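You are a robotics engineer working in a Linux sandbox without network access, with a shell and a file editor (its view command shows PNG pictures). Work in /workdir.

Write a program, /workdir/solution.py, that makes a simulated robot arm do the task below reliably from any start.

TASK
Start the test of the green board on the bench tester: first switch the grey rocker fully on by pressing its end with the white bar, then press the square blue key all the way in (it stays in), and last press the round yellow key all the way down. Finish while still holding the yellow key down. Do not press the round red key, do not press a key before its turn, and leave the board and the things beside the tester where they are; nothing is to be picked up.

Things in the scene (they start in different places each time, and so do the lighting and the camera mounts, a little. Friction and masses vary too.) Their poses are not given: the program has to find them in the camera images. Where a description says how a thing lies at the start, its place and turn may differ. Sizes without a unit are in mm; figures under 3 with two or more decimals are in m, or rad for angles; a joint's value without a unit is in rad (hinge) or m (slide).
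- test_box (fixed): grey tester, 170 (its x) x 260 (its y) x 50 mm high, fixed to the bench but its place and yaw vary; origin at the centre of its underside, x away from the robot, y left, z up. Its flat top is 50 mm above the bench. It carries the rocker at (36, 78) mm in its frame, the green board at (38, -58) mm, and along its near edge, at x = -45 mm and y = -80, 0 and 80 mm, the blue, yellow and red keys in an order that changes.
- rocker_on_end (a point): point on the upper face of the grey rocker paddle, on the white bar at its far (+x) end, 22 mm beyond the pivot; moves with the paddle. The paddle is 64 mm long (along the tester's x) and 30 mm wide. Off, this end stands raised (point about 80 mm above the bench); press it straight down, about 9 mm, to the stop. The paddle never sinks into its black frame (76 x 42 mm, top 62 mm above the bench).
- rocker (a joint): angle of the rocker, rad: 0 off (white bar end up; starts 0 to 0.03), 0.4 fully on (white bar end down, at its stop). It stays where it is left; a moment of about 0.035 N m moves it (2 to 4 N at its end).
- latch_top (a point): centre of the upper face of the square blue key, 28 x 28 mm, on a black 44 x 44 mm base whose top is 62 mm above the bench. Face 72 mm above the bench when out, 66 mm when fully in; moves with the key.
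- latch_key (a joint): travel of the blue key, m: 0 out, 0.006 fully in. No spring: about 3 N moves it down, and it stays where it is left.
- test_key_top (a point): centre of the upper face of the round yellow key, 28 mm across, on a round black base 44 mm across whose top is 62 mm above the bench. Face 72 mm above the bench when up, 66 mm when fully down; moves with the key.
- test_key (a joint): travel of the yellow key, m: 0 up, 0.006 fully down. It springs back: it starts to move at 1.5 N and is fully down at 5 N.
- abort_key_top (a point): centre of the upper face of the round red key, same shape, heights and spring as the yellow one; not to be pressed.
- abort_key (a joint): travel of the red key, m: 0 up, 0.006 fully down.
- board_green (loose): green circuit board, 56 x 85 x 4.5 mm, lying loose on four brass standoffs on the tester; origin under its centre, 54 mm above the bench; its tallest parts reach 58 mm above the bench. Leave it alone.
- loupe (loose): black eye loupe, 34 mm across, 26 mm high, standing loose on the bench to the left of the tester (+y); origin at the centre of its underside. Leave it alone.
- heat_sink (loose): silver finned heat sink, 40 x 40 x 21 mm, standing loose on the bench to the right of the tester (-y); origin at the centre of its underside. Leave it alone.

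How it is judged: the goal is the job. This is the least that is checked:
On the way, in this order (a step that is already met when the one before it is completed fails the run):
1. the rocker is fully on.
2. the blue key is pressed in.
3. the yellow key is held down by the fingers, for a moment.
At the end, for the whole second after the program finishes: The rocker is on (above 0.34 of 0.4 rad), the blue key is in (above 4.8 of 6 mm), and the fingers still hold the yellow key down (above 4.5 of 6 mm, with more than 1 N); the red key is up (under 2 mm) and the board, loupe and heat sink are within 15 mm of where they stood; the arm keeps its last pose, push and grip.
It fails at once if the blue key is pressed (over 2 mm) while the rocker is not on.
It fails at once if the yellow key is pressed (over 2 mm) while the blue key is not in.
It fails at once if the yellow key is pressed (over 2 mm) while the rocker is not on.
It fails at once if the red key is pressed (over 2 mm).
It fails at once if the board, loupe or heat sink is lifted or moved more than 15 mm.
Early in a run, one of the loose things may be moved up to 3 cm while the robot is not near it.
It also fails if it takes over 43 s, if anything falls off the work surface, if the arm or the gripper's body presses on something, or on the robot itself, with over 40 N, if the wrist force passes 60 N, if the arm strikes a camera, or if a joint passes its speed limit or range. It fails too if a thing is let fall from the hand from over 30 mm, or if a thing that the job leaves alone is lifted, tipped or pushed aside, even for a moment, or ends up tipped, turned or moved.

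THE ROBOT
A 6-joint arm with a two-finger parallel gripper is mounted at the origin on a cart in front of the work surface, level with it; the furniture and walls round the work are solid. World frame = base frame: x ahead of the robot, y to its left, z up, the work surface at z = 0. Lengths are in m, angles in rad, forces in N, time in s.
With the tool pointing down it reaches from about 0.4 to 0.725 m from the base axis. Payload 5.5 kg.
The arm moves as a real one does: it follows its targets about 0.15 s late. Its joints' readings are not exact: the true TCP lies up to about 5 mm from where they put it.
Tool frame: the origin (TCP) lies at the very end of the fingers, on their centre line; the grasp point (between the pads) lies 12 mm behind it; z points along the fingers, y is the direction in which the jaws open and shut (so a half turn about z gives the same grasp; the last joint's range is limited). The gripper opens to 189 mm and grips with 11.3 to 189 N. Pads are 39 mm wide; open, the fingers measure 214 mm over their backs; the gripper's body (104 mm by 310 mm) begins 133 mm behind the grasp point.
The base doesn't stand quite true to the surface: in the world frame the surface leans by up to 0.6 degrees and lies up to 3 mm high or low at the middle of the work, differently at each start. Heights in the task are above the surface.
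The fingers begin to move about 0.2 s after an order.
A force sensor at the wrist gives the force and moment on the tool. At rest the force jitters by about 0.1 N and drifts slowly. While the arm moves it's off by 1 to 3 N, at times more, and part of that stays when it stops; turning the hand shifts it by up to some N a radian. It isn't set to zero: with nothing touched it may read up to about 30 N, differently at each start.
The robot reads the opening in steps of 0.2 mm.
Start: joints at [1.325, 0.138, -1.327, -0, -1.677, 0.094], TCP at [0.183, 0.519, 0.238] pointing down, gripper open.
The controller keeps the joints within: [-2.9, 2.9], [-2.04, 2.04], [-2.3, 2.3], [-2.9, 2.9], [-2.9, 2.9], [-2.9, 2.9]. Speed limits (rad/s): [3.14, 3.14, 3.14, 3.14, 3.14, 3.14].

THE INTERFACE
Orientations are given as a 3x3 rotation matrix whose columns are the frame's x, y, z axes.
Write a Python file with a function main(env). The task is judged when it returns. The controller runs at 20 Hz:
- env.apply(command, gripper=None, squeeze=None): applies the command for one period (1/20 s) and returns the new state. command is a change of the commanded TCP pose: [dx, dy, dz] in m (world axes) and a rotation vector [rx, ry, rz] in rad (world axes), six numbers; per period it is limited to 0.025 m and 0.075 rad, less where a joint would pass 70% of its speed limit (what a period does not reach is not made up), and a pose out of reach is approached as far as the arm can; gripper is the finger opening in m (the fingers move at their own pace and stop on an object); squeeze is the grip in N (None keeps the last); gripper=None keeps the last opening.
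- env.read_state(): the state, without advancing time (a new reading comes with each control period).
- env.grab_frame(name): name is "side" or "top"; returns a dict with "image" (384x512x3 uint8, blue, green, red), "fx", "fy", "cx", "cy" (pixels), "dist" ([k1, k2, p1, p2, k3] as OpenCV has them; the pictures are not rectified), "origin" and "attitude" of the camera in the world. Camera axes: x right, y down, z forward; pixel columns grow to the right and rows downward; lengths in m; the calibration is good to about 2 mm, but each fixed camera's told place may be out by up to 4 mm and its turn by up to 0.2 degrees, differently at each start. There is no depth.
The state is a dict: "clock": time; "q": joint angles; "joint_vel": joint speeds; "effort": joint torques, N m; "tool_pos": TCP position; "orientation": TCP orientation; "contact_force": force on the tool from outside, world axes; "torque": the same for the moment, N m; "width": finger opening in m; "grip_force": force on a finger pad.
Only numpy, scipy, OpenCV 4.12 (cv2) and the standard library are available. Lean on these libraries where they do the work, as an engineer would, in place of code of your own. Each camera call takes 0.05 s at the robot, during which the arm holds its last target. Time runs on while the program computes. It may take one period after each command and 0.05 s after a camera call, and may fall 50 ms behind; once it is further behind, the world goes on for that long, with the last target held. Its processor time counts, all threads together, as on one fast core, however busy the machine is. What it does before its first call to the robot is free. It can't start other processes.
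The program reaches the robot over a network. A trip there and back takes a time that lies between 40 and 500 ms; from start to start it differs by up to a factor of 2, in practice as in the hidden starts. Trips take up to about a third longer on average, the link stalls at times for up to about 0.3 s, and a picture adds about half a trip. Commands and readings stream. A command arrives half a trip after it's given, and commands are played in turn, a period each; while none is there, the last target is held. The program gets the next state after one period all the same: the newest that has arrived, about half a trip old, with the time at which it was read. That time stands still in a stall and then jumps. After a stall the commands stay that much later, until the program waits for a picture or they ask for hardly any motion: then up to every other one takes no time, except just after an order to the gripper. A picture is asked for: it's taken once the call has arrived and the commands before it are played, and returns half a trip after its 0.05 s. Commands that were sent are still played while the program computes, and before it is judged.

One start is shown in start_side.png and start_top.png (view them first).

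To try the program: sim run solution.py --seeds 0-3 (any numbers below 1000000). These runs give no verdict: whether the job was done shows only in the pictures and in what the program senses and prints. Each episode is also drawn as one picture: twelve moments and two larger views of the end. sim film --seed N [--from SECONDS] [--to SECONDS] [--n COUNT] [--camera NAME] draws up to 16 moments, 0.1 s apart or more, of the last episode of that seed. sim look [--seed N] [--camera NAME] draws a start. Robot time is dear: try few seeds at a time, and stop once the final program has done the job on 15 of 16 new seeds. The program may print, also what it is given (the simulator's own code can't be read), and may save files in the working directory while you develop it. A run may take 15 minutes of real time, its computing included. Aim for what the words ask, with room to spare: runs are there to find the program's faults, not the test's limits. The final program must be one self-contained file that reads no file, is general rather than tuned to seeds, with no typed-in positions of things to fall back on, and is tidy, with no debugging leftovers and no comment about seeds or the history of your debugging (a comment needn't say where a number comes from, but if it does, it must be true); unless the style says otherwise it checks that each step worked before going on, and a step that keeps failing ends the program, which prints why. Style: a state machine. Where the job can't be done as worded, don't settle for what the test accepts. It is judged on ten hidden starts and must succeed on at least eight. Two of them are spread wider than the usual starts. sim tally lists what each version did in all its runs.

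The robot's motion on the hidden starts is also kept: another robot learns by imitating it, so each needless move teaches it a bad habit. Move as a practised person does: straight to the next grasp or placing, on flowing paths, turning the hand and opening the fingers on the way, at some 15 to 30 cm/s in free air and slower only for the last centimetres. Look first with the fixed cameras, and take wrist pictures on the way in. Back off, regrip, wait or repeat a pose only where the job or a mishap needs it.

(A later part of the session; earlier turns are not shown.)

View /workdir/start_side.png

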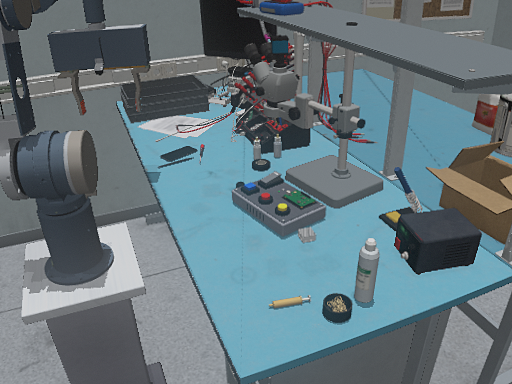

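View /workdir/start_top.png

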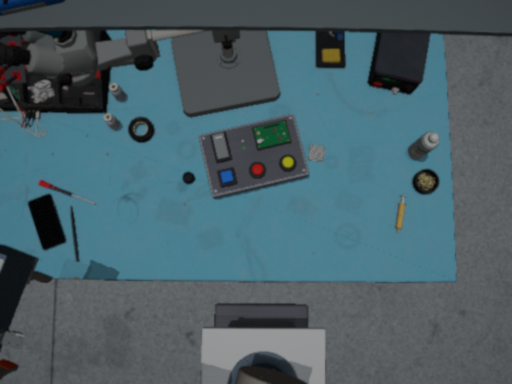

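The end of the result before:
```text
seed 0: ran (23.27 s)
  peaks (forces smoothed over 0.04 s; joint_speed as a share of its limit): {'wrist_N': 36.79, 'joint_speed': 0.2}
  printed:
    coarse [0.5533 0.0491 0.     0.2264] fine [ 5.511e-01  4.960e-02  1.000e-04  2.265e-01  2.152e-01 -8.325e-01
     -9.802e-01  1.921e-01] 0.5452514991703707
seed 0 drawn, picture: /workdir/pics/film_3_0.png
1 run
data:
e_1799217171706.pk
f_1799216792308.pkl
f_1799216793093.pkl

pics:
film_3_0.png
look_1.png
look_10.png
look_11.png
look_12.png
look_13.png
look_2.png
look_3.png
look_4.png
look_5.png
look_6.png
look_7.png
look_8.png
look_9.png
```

View /workdir/pics/film_3_0.png

```bash
cd /workdir; python3 - <<'E'
import pickle,glob,cv2,numpy as np
np.set_printoptions(suppress=True,precision=2,linewidth=200)
d=pickle.load(open(sorted(glob.glob('data/e_*'))[-1],'rb'))
f0=d['log'][0][2]['contact_force'];t0=d['log'][0][2]['torque']
for i,(tag,t,s) in enumerate(d['log']):
    if tag in('go','over','up','down') and i%3: continue
    print(tag,'%.2f'%s['clock'],'%.1f'%(t[2]*1e3),(s['tool_pos']*1e3).round(1),s['contact_force']-f0,s['torque']-t0,'%.3f'%s['width'])
print(d['log'][80][2]['q'])
ims=[cv2.resize(p['side']['image'][130:250,220:340],None,fx=6,fy=6,interpolation=cv2.INTER_CUBIC) for p in d['pics']]
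cv2.imwrite('z.png',np.vstack([np.hstack(ims[:2]),np.hstack(ims[2:])]))
cv2.imwrite('z2.png',cv2.resize(np.hstack([d['pics'][1][n]['image'] for n in('side','top')]),None,fx=2,fy=2))
E
```

View /workdir/z.png

View /workdir/z2.png

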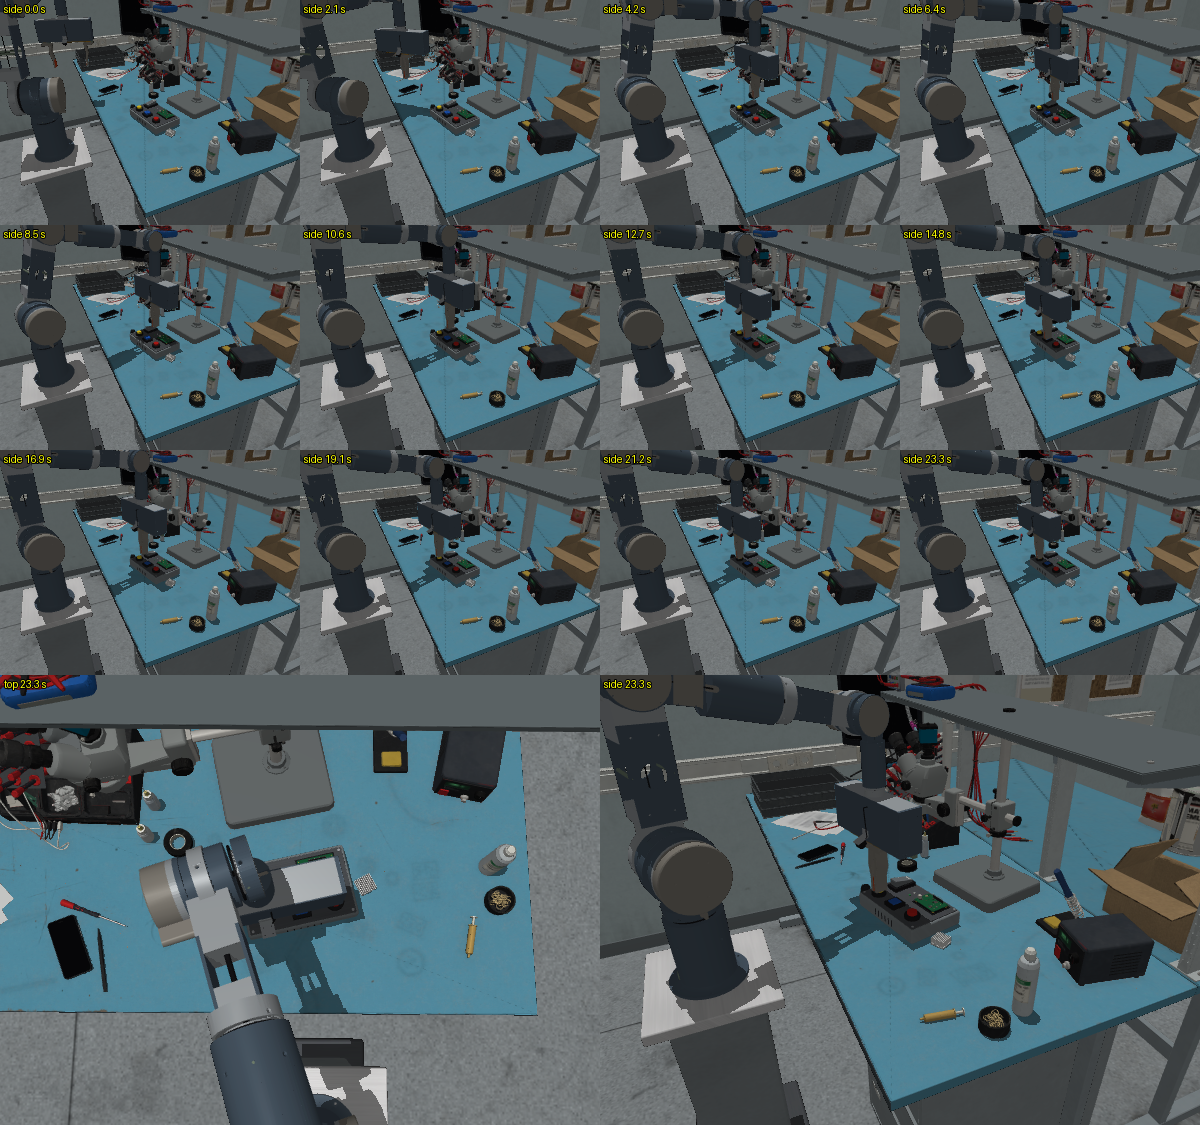

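```text
go 0.42 238.0 [183.2 518.4 238. ] [0. 0. 0.] [0. 0. 0.] 0.188
go 0.57 237.8 [183.2 518.4 238. ] [ 0.02 -0.14 -0.13] [ 0.    0.01 -0.01] 0.188
go 0.72 236.7 [183.2 518.4 238.3] [-0.15  0.17 -0.39] [ 0.02  0.   -0.  ] 0.182
go 0.87 234.5 [184.7 518.  239.9] [0.12 2.16 1.3 ] [ 0.29 -0.04 -0.01] 0.141
go 1.02 230.9 [189.9 513.4 238.3] [-0.13  0.78 -0.02] [ 0.05  0.08 -0.01] 0.097
go 1.16 225.8 [198.7 505.  234.9] [-0.36  0.72  0.15] [ 0.05  0.08 -0.01] 0.054
go 1.31 219.3 [212.8 492.  230.5] [-1.46  1.02 -0.32] [0.06 0.09 0.  ] 0.010
go 1.48 211.4 [234.4 472.3 224.2] [0.18 0.73 0.33] [0.05 0.07 0.  ] 0.001
go 1.62 202.5 [259.  450.1 217.3] [0.87 1.21 1.06] [0.05 0.05 0.  ] 0.001
go 1.77 192.8 [287.9 424.  209.1] [ 0.9   0.98 -0.35] [ 0.01  0.02 -0.  ] 0.001
go 1.92 182.5 [318.3 396.3 200.5] [ 3.01 -0.4   0.44] [-0.02 -0.01 -0.01] 0.001
go 2.08 172.2 [355.  363.  190.4] [ 2.71 -0.87 -1.24] [-0.04 -0.03 -0.01] 0.001
go 2.23 162.1 [391.3 330.6 182.3] [ 2.66 -1.9   0.58] [-0.11 -0.03 -0.01] 0.001
go 2.38 152.6 [425.9 296.5 170.3] [ 3.52 -2.07  0.82] [-0.1  -0.14 -0.02] 0.001
go 2.52 144.0 [457.8 262.9 157.3] [ 3.32 -3.15 -0.53] [-0.17 -0.11 -0.01] 0.001
go 2.67 136.5 [488.  235.1 148.6] [ 5.13 -3.06 -0.58] [-0.18 -0.15 -0.  ] 0.001
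go 2.82 130.5 [516.9 208.7 140.3] [ 5.75 -3.37 -0.28] [-0.22 -0.16 -0.01] 0.001
go 2.98 125.9 [542.7 185.  133. ] [ 6.28 -4.39 -0.29] [-0.24 -0.18 -0.01] 0.001
go 3.12 122.8 [563.3 167.6 128. ] [ 6.12 -4.64 -0.68] [-0.28 -0.17 -0.01] 0.001
go 3.27 121.0 [579.6 155.3 124.7] [ 6.49 -4.84  0.29] [-0.26 -0.17 -0.01] 0.001
go 3.42 120.2 [589.5 147.5 122.5] [ 5.52 -5.05 -0.1 ] [-0.27 -0.15 -0.  ] 0.001
go 3.58 120.1 [595.4 142.8 121.1] [ 6.05 -4.99 -0.42] [-0.25 -0.12 -0.  ] 0.001
go 3.73 117.4 [597.4 141.2 120.7] [ 5.55 -4.77 -0.3 ] [-0.23 -0.1  -0.01] 0.001
go 3.88 107.1 [598.3 141.  120.3] [ 5.33 -4.72 -0.04] [-0.24 -0.01  0.  ] 0.001
go 4.03 96.8 [602.2 142.2 118.1] [ 6.54 -3.59  2.43] [-0.17 -0.18 -0.01] 0.001
go 4.17 94.1 [600.6 141.6 106.2] [ 5.64 -5.06 -0.5 ] [-0.21 -0.05 -0.01] 0.001
rockerw 4.62 94.1 [598.2 140.8  94.8] [ 5.59 -4.74 -0.14] [-0.21 -0.06 -0.01] 0.001
rockerw 4.66 94.1 [598.2 140.8  94.8] [ 5.62 -4.69 -0.06] [-0.22 -0.07 -0.01] 0.001
rockerw 4.72 94.1 [598.1 140.8  94.7] [ 5.69 -4.57 -0.08] [-0.21 -0.07 -0.01] 0.001
rockerw 4.78 94.1 [598.1 140.7  94.7] [ 5.52 -4.72 -0.06] [-0.21 -0.06 -0.01] 0.001
rockerw 4.83 94.1 [598.1 140.7  94.6] [ 5.52 -4.58 -0.24] [-0.21 -0.06 -0.  ] 0.001
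rockerw 4.87 94.1 [598.1 140.7  94.6] [ 5.56 -4.66 -0.02] [-0.22 -0.07 -0.01] 0.001
rockerw 4.91 94.1 [598.  140.7  94.6] [ 5.73 -4.64 -0.18] [-0.21 -0.07  0.  ] 0.001
rockerw 4.97 94.1 [598.  140.7  94.6] [ 5.63 -4.59 -0.06] [-0.22 -0.07  0.  ] 0.001
rocker 5.02 93.8 [598.  140.7  94.6] [ 5.52 -4.63 -0.08] [-0.22 -0.07 -0.01] 0.001
rocker 5.07 93.5 [598.  140.7  94.6] [ 5.55 -4.67 -0.18] [-0.21 -0.07 -0.01] 0.001
rocker 5.12 93.2 [598.  140.7  94.6] [ 5.43 -4.65 -0.15] [-0.22 -0.07 -0.01] 0.001
rocker 5.16 92.9 [598.  140.7  94.6] [ 5.41 -4.73 -0.19] [-0.21 -0.08 -0.  ] 0.001
rocker 5.22 92.6 [597.9 140.7  94.4] [ 5.38 -4.86  0.04] [-0.22 -0.03  0.01] 0.001
rocker 5.28 92.3 [598.  140.7  94.3] [ 5.65 -4.82 -0.02] [-0.22 -0.09  0.  ] 0.001
rocker 5.33 92.0 [598.1 140.7  93.9] [ 5.79 -4.57 -0.33] [-0.21 -0.09 -0.02] 0.001
rocker 5.37 91.7 [598.  140.7  93.6] [ 5.65 -4.57 -0.16] [-0.21 -0.07 -0.01] 0.001
rocker 5.42 91.4 [598.  140.7  93.3] [ 5.56 -4.47 -0.3 ] [-0.2  -0.07 -0.  ] 0.001
rocker 5.47 91.1 [598.  140.7  92.9] [ 5.59 -4.65 -0.03] [-0.22 -0.07  0.  ] 0.001
rocker 5.53 90.8 [598.  140.7  92.6] [ 5.67 -4.83  0.03] [-0.22 -0.07 -0.01] 0.001
rocker 5.57 90.5 [598.  140.7  92.4] [ 5.59 -4.81  0.02] [-0.21 -0.08 -0.01] 0.001
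rocker 5.62 90.2 [598.  140.7  92.1] [ 5.53 -4.46 -0.05] [-0.21 -0.07 -0.01] 0.001
rocker 5.67 89.9 [598.  140.7  91.8] [ 5.89 -4.65  0.07] [-0.22 -0.06 -0.01] 0.001
rocker 5.71 89.6 [598.  140.7  91.6] [ 5.83 -4.91  0.  ] [-0.22 -0.08 -0.  ] 0.001
rocker 5.78 89.3 [598.  140.7  91.2] [ 5.75 -4.74  0.09] [-0.21 -0.06 -0.  ] 0.001
rocker 5.83 89.0 [598.  140.7  90.9] [ 5.72 -4.65 -0.04] [-0.21 -0.07 -0.  ] 0.001
rocker 5.88 88.7 [598.  140.7  90.6] [ 5.84 -4.68  0.03] [-0.22 -0.08 -0.  ] 0.001
rocker 5.92 88.4 [598.  140.7  90.3] [ 5.95 -4.62  0.12] [-0.22 -0.07 -0.01] 0.001
rocker 5.97 88.1 [598.  140.7  90. ] [ 5.84 -4.72  0.09] [-0.21 -0.08 -0.01] 0.001
rocker 6.02 87.8 [598.  140.7  89.8] [ 5.72 -4.41 -0.05] [-0.22 -0.06 -0.01] 0.001
rocker 6.06 87.5 [598.  140.7  89.5] [ 5.83 -4.46 -0.1 ] [-0.21 -0.07 -0.01] 0.001
rocker 6.12 87.2 [598.  140.7  89.2] [ 5.69 -4.36 -0.29] [-0.21 -0.07 -0.01] 0.001
rocker 6.17 86.9 [598.  140.7  88.8] [ 5.69 -4.46  0.03] [-0.2  -0.08  0.  ] 0.001
rocker 6.22 86.6 [598.  140.7  88.6] [ 5.79 -4.8  -0.09] [-0.22 -0.08 -0.01] 0.001
rocker 6.28 86.3 [598.  140.7  88.2] [ 5.69 -4.53 -0.16] [-0.21 -0.08 -0.  ] 0.001
rocker 6.33 86.0 [598.  140.7  87.9] [ 5.68 -4.62  0.06] [-0.2  -0.09 -0.  ] 0.001
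rocker 6.38 85.7 [598.  140.7  87.6] [ 6.04 -4.42 -0.24] [-0.21 -0.08 -0.01] 0.001
rocker 6.42 85.4 [598.  140.7  87.4] [ 5.65 -4.44 -0.22] [-0.22 -0.08 -0.01] 0.001
rocker 6.47 85.1 [598.  140.7  87.1] [ 5.6  -4.54  0.03] [-0.21 -0.07 -0.01] 0.001
rocker 6.53 84.8 [598.  140.7  86.7] [ 5.61 -4.68 -0.09] [-0.21 -0.07  0.  ] 0.001
rocker 6.58 84.5 [598.  140.7  86.4] [ 5.58 -4.55 -0.07] [-0.2  -0.08 -0.01] 0.001
rocker 6.62 84.2 [598.  140.7  86.1] [ 5.52 -4.48  0.08] [-0.2  -0.07 -0.01] 0.001
rocker 6.67 83.9 [598.  140.7  85.8] [ 5.7  -4.42  0.12] [-0.2  -0.07 -0.01] 0.001
rocker 6.72 83.6 [598.  140.7  85.6] [ 5.76 -4.51  0.03] [-0.2  -0.07 -0.01] 0.001
rocker 6.77 83.3 [598.  140.7  85.3] [ 5.63 -4.48 -0.12] [-0.21 -0.07 -0.01] 0.001
rocker 6.81 83.0 [598.  140.7  85. ] [ 5.56 -4.57  0.65] [-0.2  -0.04 -0.  ] 0.001
rocker 6.88 82.7 [598.1 140.7  84.7] [ 5.78 -4.38  1.3 ] [-0.19 -0.12  0.  ] 0.001
rocker 6.92 82.4 [598.1 140.7  84.5] [ 5.79 -4.28  1.52] [-0.17 -0.21 -0.01] 0.001
rocker 6.97 82.1 [598.2 140.6  84.2] [ 5.85 -3.35  1.53] [ 0.18 -0.15 -0.01] 0.001
rocker 7.03 81.8 [598.2 140.5  83.9] [ 6.24 -3.41  1.3 ] [ 0.16 -0.26 -0.01] 0.001
rocker 7.08 81.5 [598.3 140.6  83.6] [ 6.58 -3.17  1.56] [ 0.2  -0.39 -0.01] 0.001
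rocker 7.12 81.2 [598.3 140.6  83.3] [ 6.64 -3.61  1.79] [ 0.04 -0.44 -0.01] 0.001
rocker 7.17 80.9 [598.3 140.6  83. ] [ 6.81 -3.7   1.67] [-0.04 -0.49 -0.01] 0.001
rocker 7.22 80.6 [598.3 140.5  82.7] [ 6.91 -3.77  1.54] [-0.05 -0.49 -0.02] 0.001
rocker 7.28 80.3 [598.2 140.5  82.3] [ 7.13 -4.    1.3 ] [-0.08 -0.48 -0.02] 0.001
rocker 7.31 80.0 [598.2 140.5  82.1] [ 7.2  -4.11  1.35] [-0.08 -0.48 -0.02] 0.001
rocker 7.37 79.7 [598.1 140.5  81.8] [ 7.04 -4.08  1.41] [-0.08 -0.47 -0.01] 0.001
rocker 7.42 79.4 [598.1 140.5  81.4] [ 6.87 -4.15  1.26] [-0.09 -0.46 -0.02] 0.001
rocker 7.47 79.1 [598.1 140.5  81.1] [ 7.13 -4.22  1.24] [-0.1  -0.45 -0.02] 0.001
rocker 7.53 78.8 [598.1 140.5  80.8] [ 7.21 -4.14  1.32] [-0.1  -0.46 -0.02] 0.001
rocker 7.57 78.5 [598.1 140.5  80.5] [ 7.19 -4.11  1.34] [-0.09 -0.46 -0.01] 0.001
rocker 7.62 78.2 [598.1 140.5  80.2] [ 7.13 -4.1   1.3 ] [-0.1  -0.44 -0.03] 0.001
rocker 7.67 77.9 [598.  140.5  79.9] [ 7.06 -4.02  1.06] [-0.08 -0.44 -0.02] 0.001
rocker 7.72 77.6 [598.1 140.5  79.6] [ 7.08 -3.97  1.23] [-0.05 -0.48 -0.03] 0.001
rocker 7.78 77.3 [598.1 140.5  79.3] [ 7.24 -3.93  2.98] [-0.07 -0.4  -0.03] 0.001
rocker 7.82 77.0 [598.1 140.5  79.1] [ 7.41 -3.92  3.47] [-0.1  -0.43 -0.03] 0.001
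rocker 7.85 76.7 [598.2 140.5  79. ] [ 7.56 -4.12  3.8 ] [-0.09 -0.47 -0.02] 0.001
rocker 7.92 76.4 [598.3 140.5  78.6] [ 7.99 -3.92  4.18] [-0.12 -0.62 -0.02] 0.001
rocker 7.97 76.1 [598.3 140.6  78.3] [ 8.18 -4.27  4.06] [-0.1  -0.74 -0.02] 0.001
rocker 8.03 75.8 [598.4 140.6  78. ] [ 8.76 -4.16  4.14] [-0.09 -0.88 -0.02] 0.001
rocker 8.05 75.5 [598.4 140.6  77.8] [ 9.05 -3.85  4.13] [-0.09 -0.94 -0.02] 0.001
rocker 8.12 75.2 [598.5 140.6  77.4] [ 9.56 -3.87  4.35] [-0.04 -1.16 -0.02] 0.001
rocker 8.17 74.9 [598.5 140.6  77.1] [ 9.86 -3.85  4.33] [-0.02 -1.27 -0.01] 0.001
rocker 8.22 74.6 [598.5 140.6  76.8] [10.31 -3.79  7.72] [ 0.   -1.32 -0.02] 0.001
rocker 8.28 74.3 [598.5 140.6  76.7] [ 9.17 -4.01 11.98] [-0.07 -0.87 -0.03] 0.001
rockerh 8.32 74.3 [598.6 140.6  76.6] [ 8.14 -4.48 15.76] [-0.14 -0.53 -0.02] 0.001
rockerh 8.38 74.3 [598.6 140.6  76.6] [ 7.24 -4.43 19.39] [-0.17 -0.18 -0.02] 0.001
rockerh 8.43 74.3 [598.6 140.6  76.5] [ 6.27 -4.53 23.43] [-0.21  0.18 -0.02] 0.001
rockerh 8.47 74.3 [598.6 140.6  76.5] [ 5.56 -4.56 25.95] [-0.25  0.4  -0.03] 0.001
rockerh 8.53 74.3 [598.6 140.6  76.5] [ 5.09 -4.61 27.51] [-0.27  0.58 -0.03] 0.001
rockerh 8.57 74.3 [598.6 140.6  76.4] [ 4.96 -4.72 28.18] [-0.29  0.66 -0.03] 0.001
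rockerh 8.62 74.3 [598.6 140.6  76.4] [ 4.77 -4.82 28.56] [-0.3   0.71 -0.03] 0.001
rockerh 8.68 74.3 [598.6 140.6  76.4] [ 4.73 -4.73 28.72] [-0.3   0.73 -0.02] 0.001
rockerh 8.72 74.3 [598.6 140.6  76.4] [ 4.75 -4.75 28.84] [-0.3   0.76 -0.03] 0.001
rockerh 8.77 74.3 [598.6 140.6  76.4] [ 4.73 -4.71 28.86] [-0.3   0.74 -0.02] 0.001
up 9.30 78.0 [598.6 140.6  76.4] [ 4.71 -4.76 28.98] [-0.31  0.76 -0.02] 0.001
up 9.45 92.2 [598.6 140.6  76.4] [ 4.7  -4.72 28.88] [-0.31  0.77 -0.04] 0.001
up 9.60 106.3 [595.5 139.6  77.9] [ 5.46 -5.62 -0.33] [-0.27  0.05 -0.01] 0.001
up 9.76 110.0 [594.4 139.3  91.7] [ 6.1  -4.64  0.3 ] [-0.19 -0.12 -0.02] 0.001
over 9.91 110.0 [596.9 140.1 105.1] [ 5.63 -4.3   1.23] [-0.2  -0.11 -0.01] 0.001
over 10.06 110.0 [597.4 139.8 109.4] [ 5.35 -3.56 -1.57] [-0.15 -0.02 -0.01] 0.001
over 10.21 110.1 [593.5 133.6 113.9] [ 5.82 -2.72  0.6 ] [-0.05 -0.15 -0.  ] 0.001
over 10.34 110.1 [579.1 118.  113.6] [ 6.54 -3.77 -0.58] [-0.07 -0.19 -0.  ] 0.001
over 10.50 110.1 [555.7  91.4 114.1] [ 6.07 -4.99  0.98] [-0.19 -0.07 -0.01] 0.001
over 10.65 110.1 [532.7  65.7 114.2] [ 5.36 -6.32  0.69] [-0.35  0.04 -0.01] 0.001
down 10.81 110.0 [516.   47.3 113.9] [ 3.96 -6.91  0.52] [-0.39  0.1  -0.01] 0.001
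down 10.94 104.7 [509.8  41.2 112.4] [ 5.14 -5.59 -0.49] [-0.31  0.02 -0.01] 0.001
down 11.11 93.1 [508.   39.8 109.4] [ 5.4  -5.14  0.12] [-0.24 -0.05 -0.  ] 0.001
down 11.24 85.1 [508.2  39.7 103.6] [ 5.45 -4.4   0.17] [-0.22 -0.04 -0.01] 0.001
bluew 11.41 84.1 [508.   39.7  92.2] [ 6.01 -5.18 -1.44] [-0.22 -0.06 -0.  ] 0.001
bluew 11.46 84.1 [507.8  39.6  89.4] [ 6.07 -4.9  -1.41] [-0.22 -0.06 -0.  ] 0.001
bluew 11.50 84.1 [507.6  39.6  87.7] [ 5.57 -4.64 -1.77] [-0.21 -0.05  0.  ] 0.001
bluew 11.55 84.1 [507.5  39.5  86.4] [ 5.7  -4.42 -0.71] [-0.21 -0.06 -0.  ] 0.001
bluew 11.60 84.1 [507.5  39.5  85.7] [ 5.56 -4.46 -0.3 ] [-0.19 -0.06 -0.01] 0.001
bluew 11.66 84.1 [507.5  39.5  85.2] [ 5.73 -4.61  0.12] [-0.2  -0.07 -0.02] 0.001
bluew 11.71 84.1 [507.5  39.5  85. ] [ 5.74 -4.54  0.08] [-0.2  -0.08 -0.01] 0.001
bluew 11.76 84.1 [507.5  39.5  84.9] [ 5.79 -4.59  0.06] [-0.21 -0.07 -0.01] 0.001
blue 11.81 83.8 [507.5  39.5  84.8] [ 5.79 -4.55  0.02] [-0.21 -0.08 -0.01] 0.001
blue 11.85 83.5 [507.5  39.5  84.8] [ 5.76 -4.61  0.08] [-0.21 -0.08 -0.02] 0.001
blue 11.89 83.2 [507.5  39.5  84.7] [ 6.09 -4.68 -0.14] [-0.21 -0.08 -0.01] 0.001
blue 11.94 82.9 [507.5  39.5  84.7] [ 5.98 -4.41  0.07] [-0.22 -0.08 -0.01] 0.001
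blue 12.01 82.6 [507.5  39.5  84.5] [ 5.91 -4.75 -0.14] [-0.21 -0.08 -0.01] 0.001
blue 12.05 82.3 [507.4  39.5  84.3] [ 5.76 -4.55 -0.21] [-0.21 -0.08 -0.01] 0.001
blue 12.11 82.0 [507.4  39.5  84. ] [ 5.94 -4.63  0.02] [-0.21 -0.09 -0.01] 0.001
blue 12.15 81.7 [507.4  39.5  83.7] [ 6.08 -4.62 -0.1 ] [-0.21 -0.09 -0.01] 0.001
blue 12.21 81.4 [507.4  39.5  83.4] [ 5.74 -4.67  0.04] [-0.21 -0.08 -0.01] 0.001
blue 12.25 81.1 [507.4  39.5  83.1] [ 5.81 -4.29 -0.04] [-0.21 -0.07 -0.  ] 0.001
blue 12.29 80.8 [507.4  39.5  82.9] [ 5.61 -4.38 -0.1 ] [-0.2  -0.08 -0.  ] 0.001
blue 12.36 80.5 [507.4  39.5  82.5] [ 5.76 -4.27 -0.09] [-0.2  -0.08 -0.  ] 0.001
blue 12.41 80.2 [507.4  39.5  82.2] [ 5.36 -4.29 -0.09] [-0.21 -0.07  0.  ] 0.001
blue 12.43 79.9 [507.4  39.5  82. ] [ 5.49 -4.31  0.07] [-0.21 -0.07  0.  ] 0.001
blue 12.51 79.6 [507.4  39.5  81.6] [ 5.8  -4.16 -0.05] [-0.21 -0.08 -0.01] 0.001
blue 12.56 79.3 [507.4  39.5  81.3] [ 5.78 -4.24  0.01] [-0.2  -0.09 -0.01] 0.001
blue 12.61 79.0 [507.4  39.5  81. ] [ 5.78 -4.26  0.08] [-0.2  -0.09 -0.  ] 0.001
blue 12.63 78.7 [507.4  39.5  80.8] [ 5.65 -4.3   0.23] [-0.2  -0.07  0.  ] 0.001
blue 12.70 78.4 [507.4  39.5  80.4] [ 5.82 -4.56  0.  ] [-0.21 -0.08 -0.01] 0.001
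blue 12.75 78.1 [507.4  39.5  80.1] [ 5.57 -4.46  0.21] [-0.19 -0.07 -0.01] 0.001
blue 12.81 77.8 [507.4  39.5  79.8] [ 5.99 -4.07  0.06] [-0.2  -0.09 -0.01] 0.001
blue 12.86 77.5 [507.4  39.5  79.5] [ 5.82 -4.47 -0.06] [-0.21 -0.08 -0.01] 0.001
blue 12.91 77.2 [507.4  39.5  79.2] [ 5.84 -4.59 -0.03] [-0.2  -0.08 -0.01] 0.001
blue 12.96 76.9 [507.4  39.5  78.9] [ 5.97 -4.68  0.26] [-0.21 -0.07 -0.01] 0.001
blue 13.01 76.6 [507.4  39.5  78.6] [ 6.06 -4.83  0.12] [-0.21 -0.08 -0.01] 0.001
blue 13.06 76.3 [507.4  39.5  78.3] [ 5.98 -4.61  0.12] [-0.21 -0.08 -0.01] 0.001
blue 13.10 76.0 [507.4  39.5  78. ] [ 6.   -4.4  -0.06] [-0.21 -0.07 -0.01] 0.001
blue 13.16 75.7 [507.4  39.5  77.7] [ 5.96 -4.61  0.16] [-0.2  -0.09 -0.  ] 0.001
blue 13.19 75.4 [507.4  39.5  77.5] [ 5.91 -4.46  0.19] [-0.2  -0.09 -0.01] 0.001
blue 13.26 75.1 [507.4  39.5  77.1] [ 5.78 -4.62 -0.01] [-0.21 -0.08 -0.  ] 0.001
blue 13.31 74.8 [507.4  39.5  76.8] [ 5.76 -4.79 -0.07] [-0.22 -0.08 -0.01] 0.001
blue 13.35 74.5 [507.4  39.5  76.5] [ 5.7  -4.77  0.18] [-0.22 -0.06 -0.01] 0.001
blue 13.40 74.2 [507.4  39.5  76.2] [ 5.5  -4.65  0.06] [-0.21 -0.06 -0.  ] 0.001
blue 13.45 73.9 [507.4  39.5  75.9] [ 5.31 -4.35  0.32] [-0.21 -0.07  0.  ] 0.001
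blue 13.51 73.6 [507.4  39.5  75.6] [ 5.38 -4.37  0.09] [-0.2  -0.06 -0.01] 0.001
blue 13.55 73.3 [507.4  39.5  75.3] [ 5.41 -4.34  0.04] [-0.2  -0.05  0.  ] 0.001
blue 13.60 73.0 [507.4  39.5  75.1] [ 4.74 -4.29  2.88] [-0.08  0.15 -0.  ] 0.001
blue 13.66 72.7 [507.4  39.5  74.8] [ 4.79 -4.48  2.9 ] [-0.08  0.18  0.  ] 0.001
blue 13.71 72.4 [507.4  39.5  74.5] [ 4.7  -4.37  2.82] [-0.07  0.18 -0.01] 0.001
blue 13.75 72.1 [507.4  39.5  74.2] [ 4.8  -4.18  2.87] [-0.06  0.18  0.  ] 0.001
blue 13.80 71.8 [507.4  39.5  73.9] [ 4.78 -4.36  2.98] [-0.04  0.17 -0.  ] 0.001
blue 13.86 71.5 [507.4  39.5  73.5] [ 4.7  -4.08  2.9 ] [-0.02  0.16 -0.  ] 0.001
blue 13.89 71.2 [507.4  39.5  73.3] [ 4.88 -3.85  2.84] [0.   0.17 0.  ] 0.001
blue 13.96 70.9 [507.4  39.5  72.9] [ 4.32 -3.89  3.24] [0.02 0.18 0.01] 0.001
blue 14.01 70.6 [507.4  39.5  72.6] [ 4.68 -3.74  3.07] [ 0.03  0.15 -0.  ] 0.001
blue 14.05 70.3 [507.4  39.5  72.4] [ 4.66 -3.52  2.91] [0.05 0.16 0.01] 0.001
blue 14.11 70.0 [507.4  39.5  72. ] [ 4.79 -3.58  3.06] [0.07 0.16 0.01] 0.001
blue 14.16 69.7 [507.4  39.5  71.7] [ 4.86 -3.45  2.94] [ 0.08  0.16 -0.  ] 0.001
blue 14.20 69.4 [507.4  39.5  71.4] [ 4.9  -3.53  2.96] [ 0.09  0.15 -0.  ] 0.001
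blue 14.26 69.1 [507.4  39.5  71.1] [ 4.81 -3.62  2.83] [0.11 0.15 0.  ] 0.001
blue 14.31 68.8 [507.4  39.5  70.8] [ 4.8  -3.45  3.01] [0.12 0.15 0.01] 0.001
blue 14.36 68.5 [507.4  39.5  70.5] [ 4.84 -3.58  2.79] [ 0.13  0.14 -0.  ] 0.001
blue 14.40 68.2 [507.4  39.5  70.2] [ 5.08 -3.76  2.81] [0.14 0.13 0.  ] 0.001
blue 14.46 67.9 [507.4  39.5  69.9] [ 5.   -3.63  2.87] [ 0.16  0.13 -0.01] 0.001
blue 14.49 67.6 [507.4  39.5  69.7] [ 5.03 -3.43  2.95] [ 0.17  0.13 -0.  ] 0.001
blue 14.56 67.3 [507.4  39.6  69.3] [ 5.56 -6.93  2.92] [-0.81 -0.05  0.  ] 0.000
blue 14.61 67.0 [507.4  39.6  69.1] [ 3.99 -6.33  9.79] [-0.59  0.43  0.01] 0.000
blue 14.66 66.7 [507.4  39.6  69. ] [ 2.87 -6.07 13.19] [-0.51  0.75  0.01] 0.001
blueh 14.70 66.7 [507.4  39.6  69. ] [ 2.14 -5.9  16.51] [-0.43  1.05  0.02] 0.001
blueh 14.75 66.7 [507.5  39.6  68.9] [ 0.9  -5.7  20.34] [-0.33  1.41  0.03] 0.001
blueh 14.81 66.7 [507.5  39.6  68.8] [-0.15 -5.3  24.98] [-0.24  1.8   0.02] 0.001
blueh 14.86 66.7 [507.5  39.6  68.8] [-1.17 -5.39 27.55] [-0.21  2.08  0.02] 0.001
blueh 14.91 66.7 [507.5  39.6  68.7] [-1.62 -5.32 28.9 ] [-0.2   2.22  0.02] 0.001
blueh 14.96 66.7 [507.5  39.6  68.7] [-1.83 -5.25 29.65] [-0.19  2.3   0.03] 0.001
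blueh 14.98 66.7 [507.5  39.6  68.7] [-1.94 -5.32 29.73] [-0.2   2.33  0.03] 0.001
blueh 15.06 66.7 [507.5  39.6  68.7] [-2.02 -5.15 30.15] [-0.2   2.38  0.03] 0.001
blueh 15.11 66.7 [507.5  39.6  68.7] [-1.99 -5.3  30.16] [-0.2   2.38  0.02] 0.001
blueh 15.14 66.7 [507.5  39.6  68.7] [-2.14 -5.26 30.27] [-0.21  2.39  0.02] 0.001
up 15.70 71.2 [507.5  39.6  68.7] [-2.2  -5.37 30.44] [-0.21  2.39  0.02] 0.001
up 15.85 88.4 [507.5  39.6  68.7] [-2.14 -5.28 30.44] [-0.2   2.4   0.03] 0.001
up 16.00 105.5 [503.6  38.9  71.8] [ 3.8  -4.89 -3.47] [-0.25  0.13 -0.01] 0.001
up 16.15 110.0 [504.4  39.   91. ] [ 6.41 -4.52  0.22] [-0.21 -0.12 -0.  ] 0.001
over 16.29 110.0 [506.5  39.4 105. ] [ 6.02 -5.05  1.59] [-0.21 -0.1  -0.01] 0.001
over 16.40 110.0 [506.9  39.5 108.5] [ 5.27 -4.87  0.55] [-0.21 -0.09 -0.01] 0.001
over 16.60 110.1 [506.4  43.8 110.3] [ 5.54 -5.48 -0.13] [-0.3  -0.08 -0.01] 0.001
over 16.75 110.1 [505.8  56.3 112.4] [ 5.66 -5.63  0.16] [-0.36 -0.08 -0.01] 0.001
over 16.90 110.1 [502.7  76.3 113.6] [ 6.92 -4.66  0.43] [-0.24 -0.07 -0.01] 0.001
over 17.04 110.1 [496.6  95.5 112.2] [ 5.53 -4.36  0.77] [-0.12 -0.03  0.  ] 0.001
down 17.20 110.0 [491.8 110.9 111.2] [ 5.62 -3.75 -0.38] [-0.07 -0.02 -0.01] 0.001
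down 17.33 104.7 [490.  116.5 110.8] [ 5.63 -3.89 -0.22] [-0.11 -0.05 -0.01] 0.001
down 17.50 93.1 [487.7 117.2 108.7] [ 4.65 -5.03  0.5 ] [-0.27  0.05 -0.01] 0.001
down 17.65 85.1 [489.  117.7 101.5] [ 5.94 -4.16  0.18] [-0.21 -0.09 -0.01] 0.001
yelloww 17.80 84.1 [489.1 117.7  90.8] [ 5.86 -4.52 -0.37] [-0.21 -0.06 -0.02] 0.001
yelloww 17.85 84.1 [489.1 117.7  88.4] [ 5.89 -4.08 -1.35] [-0.2  -0.07 -0.01] 0.001
yelloww 17.90 84.1 [489.  117.7  86.7] [ 5.86 -4.18 -1.15] [-0.21 -0.07 -0.01] 0.001
yelloww 17.94 84.1 [489.1 117.8  85.9] [ 5.81 -4.41 -0.4 ] [-0.21 -0.07 -0.  ] 0.001
yelloww 18.00 84.1 [489.1 117.8  85.3] [ 5.75 -4.38 -0.05] [-0.22 -0.08 -0.01] 0.001
yelloww 18.05 84.1 [489.2 117.8  85. ] [ 5.97 -4.59  0.1 ] [-0.21 -0.09 -0.  ] 0.001
yelloww 18.09 84.1 [489.2 117.9  84.9] [ 5.82 -4.61  0.18] [-0.21 -0.08 -0.01] 0.001
yelloww 18.15 84.1 [489.3 117.9  84.7] [ 6.   -4.55  0.17] [-0.21 -0.09 -0.01] 0.001
yellow 18.20 83.8 [489.3 117.9  84.7] [ 5.91 -4.6  -0.06] [-0.21 -0.09 -0.01] 0.001
yellow 18.25 83.5 [489.3 117.9  84.6] [ 5.78 -4.64  0.23] [-0.22 -0.08 -0.  ] 0.001
yellow 18.30 83.2 [489.3 117.9  84.6] [ 6.12 -4.66  0.2 ] [-0.22 -0.08 -0.01] 0.001
yellow 18.35 82.9 [489.3 117.9  84.5] [ 5.95 -4.67  0.24] [-0.22 -0.08 -0.  ] 0.001
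yellow 18.38 82.6 [489.3 117.9  84.5] [ 5.9  -4.53  0.43] [-0.21 -0.09 -0.01] 0.001
yellow 18.38 82.3 [489.3 117.9  84.5] [ 5.9  -4.53  0.43] [-0.21 -0.09 -0.01] 0.001
yellow 18.48 82.0 [489.3 117.9  84. ] [ 5.91 -4.81  0.14] [-0.22 -0.08 -0.01] 0.001
yellow 18.55 81.7 [489.3 117.9  83.6] [ 5.84 -4.58  0.27] [-0.22 -0.07 -0.01] 0.001
yellow 18.57 81.4 [489.3 117.9  83.5] [ 5.8  -4.62  0.42] [-0.21 -0.09 -0.02] 0.001
yellow 18.63 81.1 [489.3 117.9  83.3] [ 5.83 -4.57  0.05] [-0.21 -0.07 -0.  ] 0.001
yellow 18.70 80.8 [489.3 117.9  83. ] [ 5.93 -4.64  0.16] [-0.21 -0.08 -0.02] 0.001
yellow 18.74 80.5 [489.3 117.9  82.8] [ 5.64 -4.68  0.3 ] [-0.22 -0.07 -0.01] 0.001
yellow 18.79 80.2 [489.3 117.9  82.5] [ 5.82 -4.55  0.19] [-0.21 -0.08 -0.01] 0.001
yellow 18.85 79.9 [489.3 117.9  82.2] [ 5.7  -4.52  0.  ] [-0.22 -0.08 -0.01] 0.001
yellow 18.89 79.6 [489.3 117.9  82. ] [ 5.99 -4.64  0.13] [-0.22 -0.08 -0.01] 0.001
yellow 18.95 79.3 [489.3 117.9  81.6] [ 5.97 -4.62 -0.11] [-0.22 -0.09 -0.01] 0.001
yellow 19.00 79.0 [489.3 117.9  81.3] [ 5.75 -5.05 -0.03] [-0.22 -0.07 -0.01] 0.001
yellow 19.05 78.7 [489.3 117.9  81. ] [ 6.03 -4.9   0.07] [-0.22 -0.09 -0.02] 0.001
yellow 19.10 78.4 [489.3 117.9  80.7] [ 5.97 -4.75  0.08] [-0.22 -0.08 -0.  ] 0.001
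yellow 19.15 78.1 [489.3 117.9  80.4] [ 5.94 -4.79  0.08] [-0.22 -0.08 -0.01] 0.001
yellow 19.18 77.8 [489.3 117.9  80.2] [ 5.6  -4.67  0.17] [-0.21 -0.08 -0.01] 0.001
yellow 19.25 77.5 [489.3 117.9  79.8] [ 5.63 -4.44  0.07] [-0.2  -0.08 -0.01] 0.001
yellow 19.29 77.2 [489.3 117.9  79.6] [ 5.64 -4.6  -0.15] [-0.21 -0.07 -0.01] 0.001
yellow 19.35 76.9 [489.3 117.9  79.2] [ 5.64 -4.65 -0.32] [-0.22 -0.07 -0.  ] 0.001
yellow 19.40 76.6 [489.3 117.9  78.9] [ 5.54 -4.79 -0.37] [-0.22 -0.07 -0.01] 0.001
yellow 19.45 76.3 [489.3 117.9  78.6] [ 5.55 -4.46 -0.04] [-0.22 -0.08 -0.  ] 0.001
yellow 19.49 76.0 [489.3 117.9  78.4] [ 5.9  -4.67 -0.07] [-0.21 -0.08 -0.01] 0.001
yellow 19.53 75.7 [489.3 117.9  78.1] [ 5.74 -4.51 -0.07] [-0.21 -0.08 -0.01] 0.001
yellow 19.59 75.4 [489.3 117.9  77.8] [ 5.91 -4.26 -0.03] [-0.2  -0.08 -0.01] 0.001
yellow 19.64 75.1 [489.3 117.9  77.5] [ 5.83 -4.11  0.17] [-0.2  -0.08 -0.01] 0.001
yellow 19.68 74.8 [489.3 117.9  77.2] [ 5.75 -4.23  0.1 ] [-0.21 -0.08 -0.01] 0.001
yellow 19.75 74.5 [489.3 117.9  76.8] [ 5.67 -4.46  0.21] [-0.19 -0.08 -0.01] 0.001
yellow 19.79 74.2 [489.3 117.9  76.6] [ 5.66 -4.36  0.19] [-0.21 -0.08 -0.  ] 0.001
yellow 19.84 73.9 [489.3 117.9  76.3] [ 5.69 -4.48 -0.  ] [-0.2  -0.07 -0.01] 0.001
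yellow 19.90 73.6 [489.3 117.9  75.9] [ 5.47 -4.52  0.12] [-0.21 -0.07 -0.  ] 0.001
yellow 19.95 73.3 [489.3 117.9  75.6] [ 5.35 -4.53  1.64] [-0.17  0.03 -0.01] 0.001
yellow 19.99 73.0 [489.3 117.9  75.4] [ 5.56 -4.35  1.79] [-0.16  0.03 -0.01] 0.001
yellow 20.05 72.7 [489.3 117.9  75.1] [ 5.14 -4.34  1.69] [-0.14  0.08  0.  ] 0.001
yellow 20.10 72.4 [489.3 117.9  74.8] [ 5.25 -4.3   2.01] [-0.13  0.09  0.  ] 0.001
yellow 20.14 72.1 [489.3 117.9  74.5] [ 5.13 -4.3   2.17] [-0.1   0.11 -0.  ] 0.001
yellow 20.20 71.8 [489.3 117.9  74.2] [ 5.15 -4.18  2.44] [-0.07  0.13  0.01] 0.001
yellow 20.25 71.5 [489.3 117.8  73.9] [ 4.55 -2.37  2.46] [0.41 0.25 0.  ] 0.001
yellow 20.30 71.2 [489.4 117.7  73.6] [ 4.63 -2.65  2.69] [0.4  0.28 0.  ] 0.001
yellow 20.35 70.9 [489.4 117.7  73.3] [ 4.46 -2.52  2.77] [0.44 0.31 0.  ] 0.001
yellow 20.39 70.6 [489.4 117.7  73.1] [ 4.56 -2.52  3.08] [ 0.47  0.3  -0.  ] 0.001
yellow 20.44 70.3 [489.4 117.7  72.8] [ 4.68 -2.29  3.14] [0.49 0.31 0.  ] 0.001
yellow 20.49 70.0 [489.4 117.7  72.5] [ 4.44 -2.4   3.09] [0.51 0.32 0.  ] 0.001
yellow 20.55 69.7 [489.4 117.7  72.1] [ 4.6  -2.37  3.31] [0.54 0.33 0.01] 0.001
yellow 20.59 69.4 [489.4 117.7  71.9] [ 4.89 -2.21  3.47] [0.56 0.34 0.01] 0.001
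yellow 20.64 69.1 [489.4 117.7  71.6] [ 4.71 -2.31  3.59] [ 0.59  0.36 -0.  ] 0.001
yellow 20.69 68.8 [489.4 117.7  71.3] [ 4.77 -1.99  3.87] [ 0.62  0.36 -0.  ] 0.001
yellow 20.74 68.5 [489.4 117.7  71. ] [ 4.29 -1.91  3.9 ] [ 0.64  0.37 -0.  ] 0.001
yellow 20.80 68.2 [489.4 117.7  70.6] [ 4.36 -1.87  4.38] [0.67 0.38 0.01] 0.001
yellow 20.84 67.9 [489.4 117.7  70.4] [ 4.36 -1.85  4.62] [ 0.68  0.4  -0.  ] 0.001
yellow 20.90 67.6 [489.4 117.7  70. ] [ 4.23 -1.72  4.49] [0.7  0.39 0.  ] 0.001
yellow 20.95 67.3 [489.4 117.7  69.7] [ 4.07 -1.58  4.84] [ 0.73  0.41 -0.  ] 0.001
yellow 21.00 67.0 [489.4 117.7  69.6] [ 2.17 -1.04 12.49] [0.98 1.01 0.01] 0.001
yellowh 21.05 67.0 [489.4 117.8  69.5] [ 1.16 -0.92 16.05] [1.03 1.36 0.01] 0.001
yellowh 21.09 67.0 [489.5 117.8  69.4] [ 0.36 -0.88 19.48] [1.07 1.66 0.01] 0.001
yellowh 21.15 67.0 [489.5 117.8  69.4] [-1.03 -0.72 24.12] [1.11 2.11 0.02] 0.001
yellowh 21.20 67.0 [489.5 117.8  69.3] [-2.31 -0.74 28.37] [1.13 2.49 0.03] 0.001
yellowh 21.24 67.0 [489.5 117.8  69.3] [-3.14 -0.88 31.24] [1.13 2.76 0.03] 0.001
yellowh 21.29 67.0 [489.5 117.8  69.2] [-3.69 -0.79 33.15] [1.11 2.96 0.03] 0.001
yellowh 21.33 67.0 [489.5 117.8  69.2] [-3.95 -0.91 34.1 ] [1.11 3.07 0.04] 0.001
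yellowh 21.39 67.0 [489.5 117.8  69.2] [-4.39 -0.95 34.85] [1.09 3.14 0.03] 0.001
yellowh 21.44 67.0 [489.5 117.8  69.2] [-4.5  -0.9  35.13] [1.09 3.17 0.04] 0.001
yellowh 21.50 67.0 [489.5 117.8  69.2] [-4.57 -0.93 35.14] [1.09 3.19 0.03] 0.001
[ 0.31  0.32 -1.4   0.   -1.42  0.09]
```

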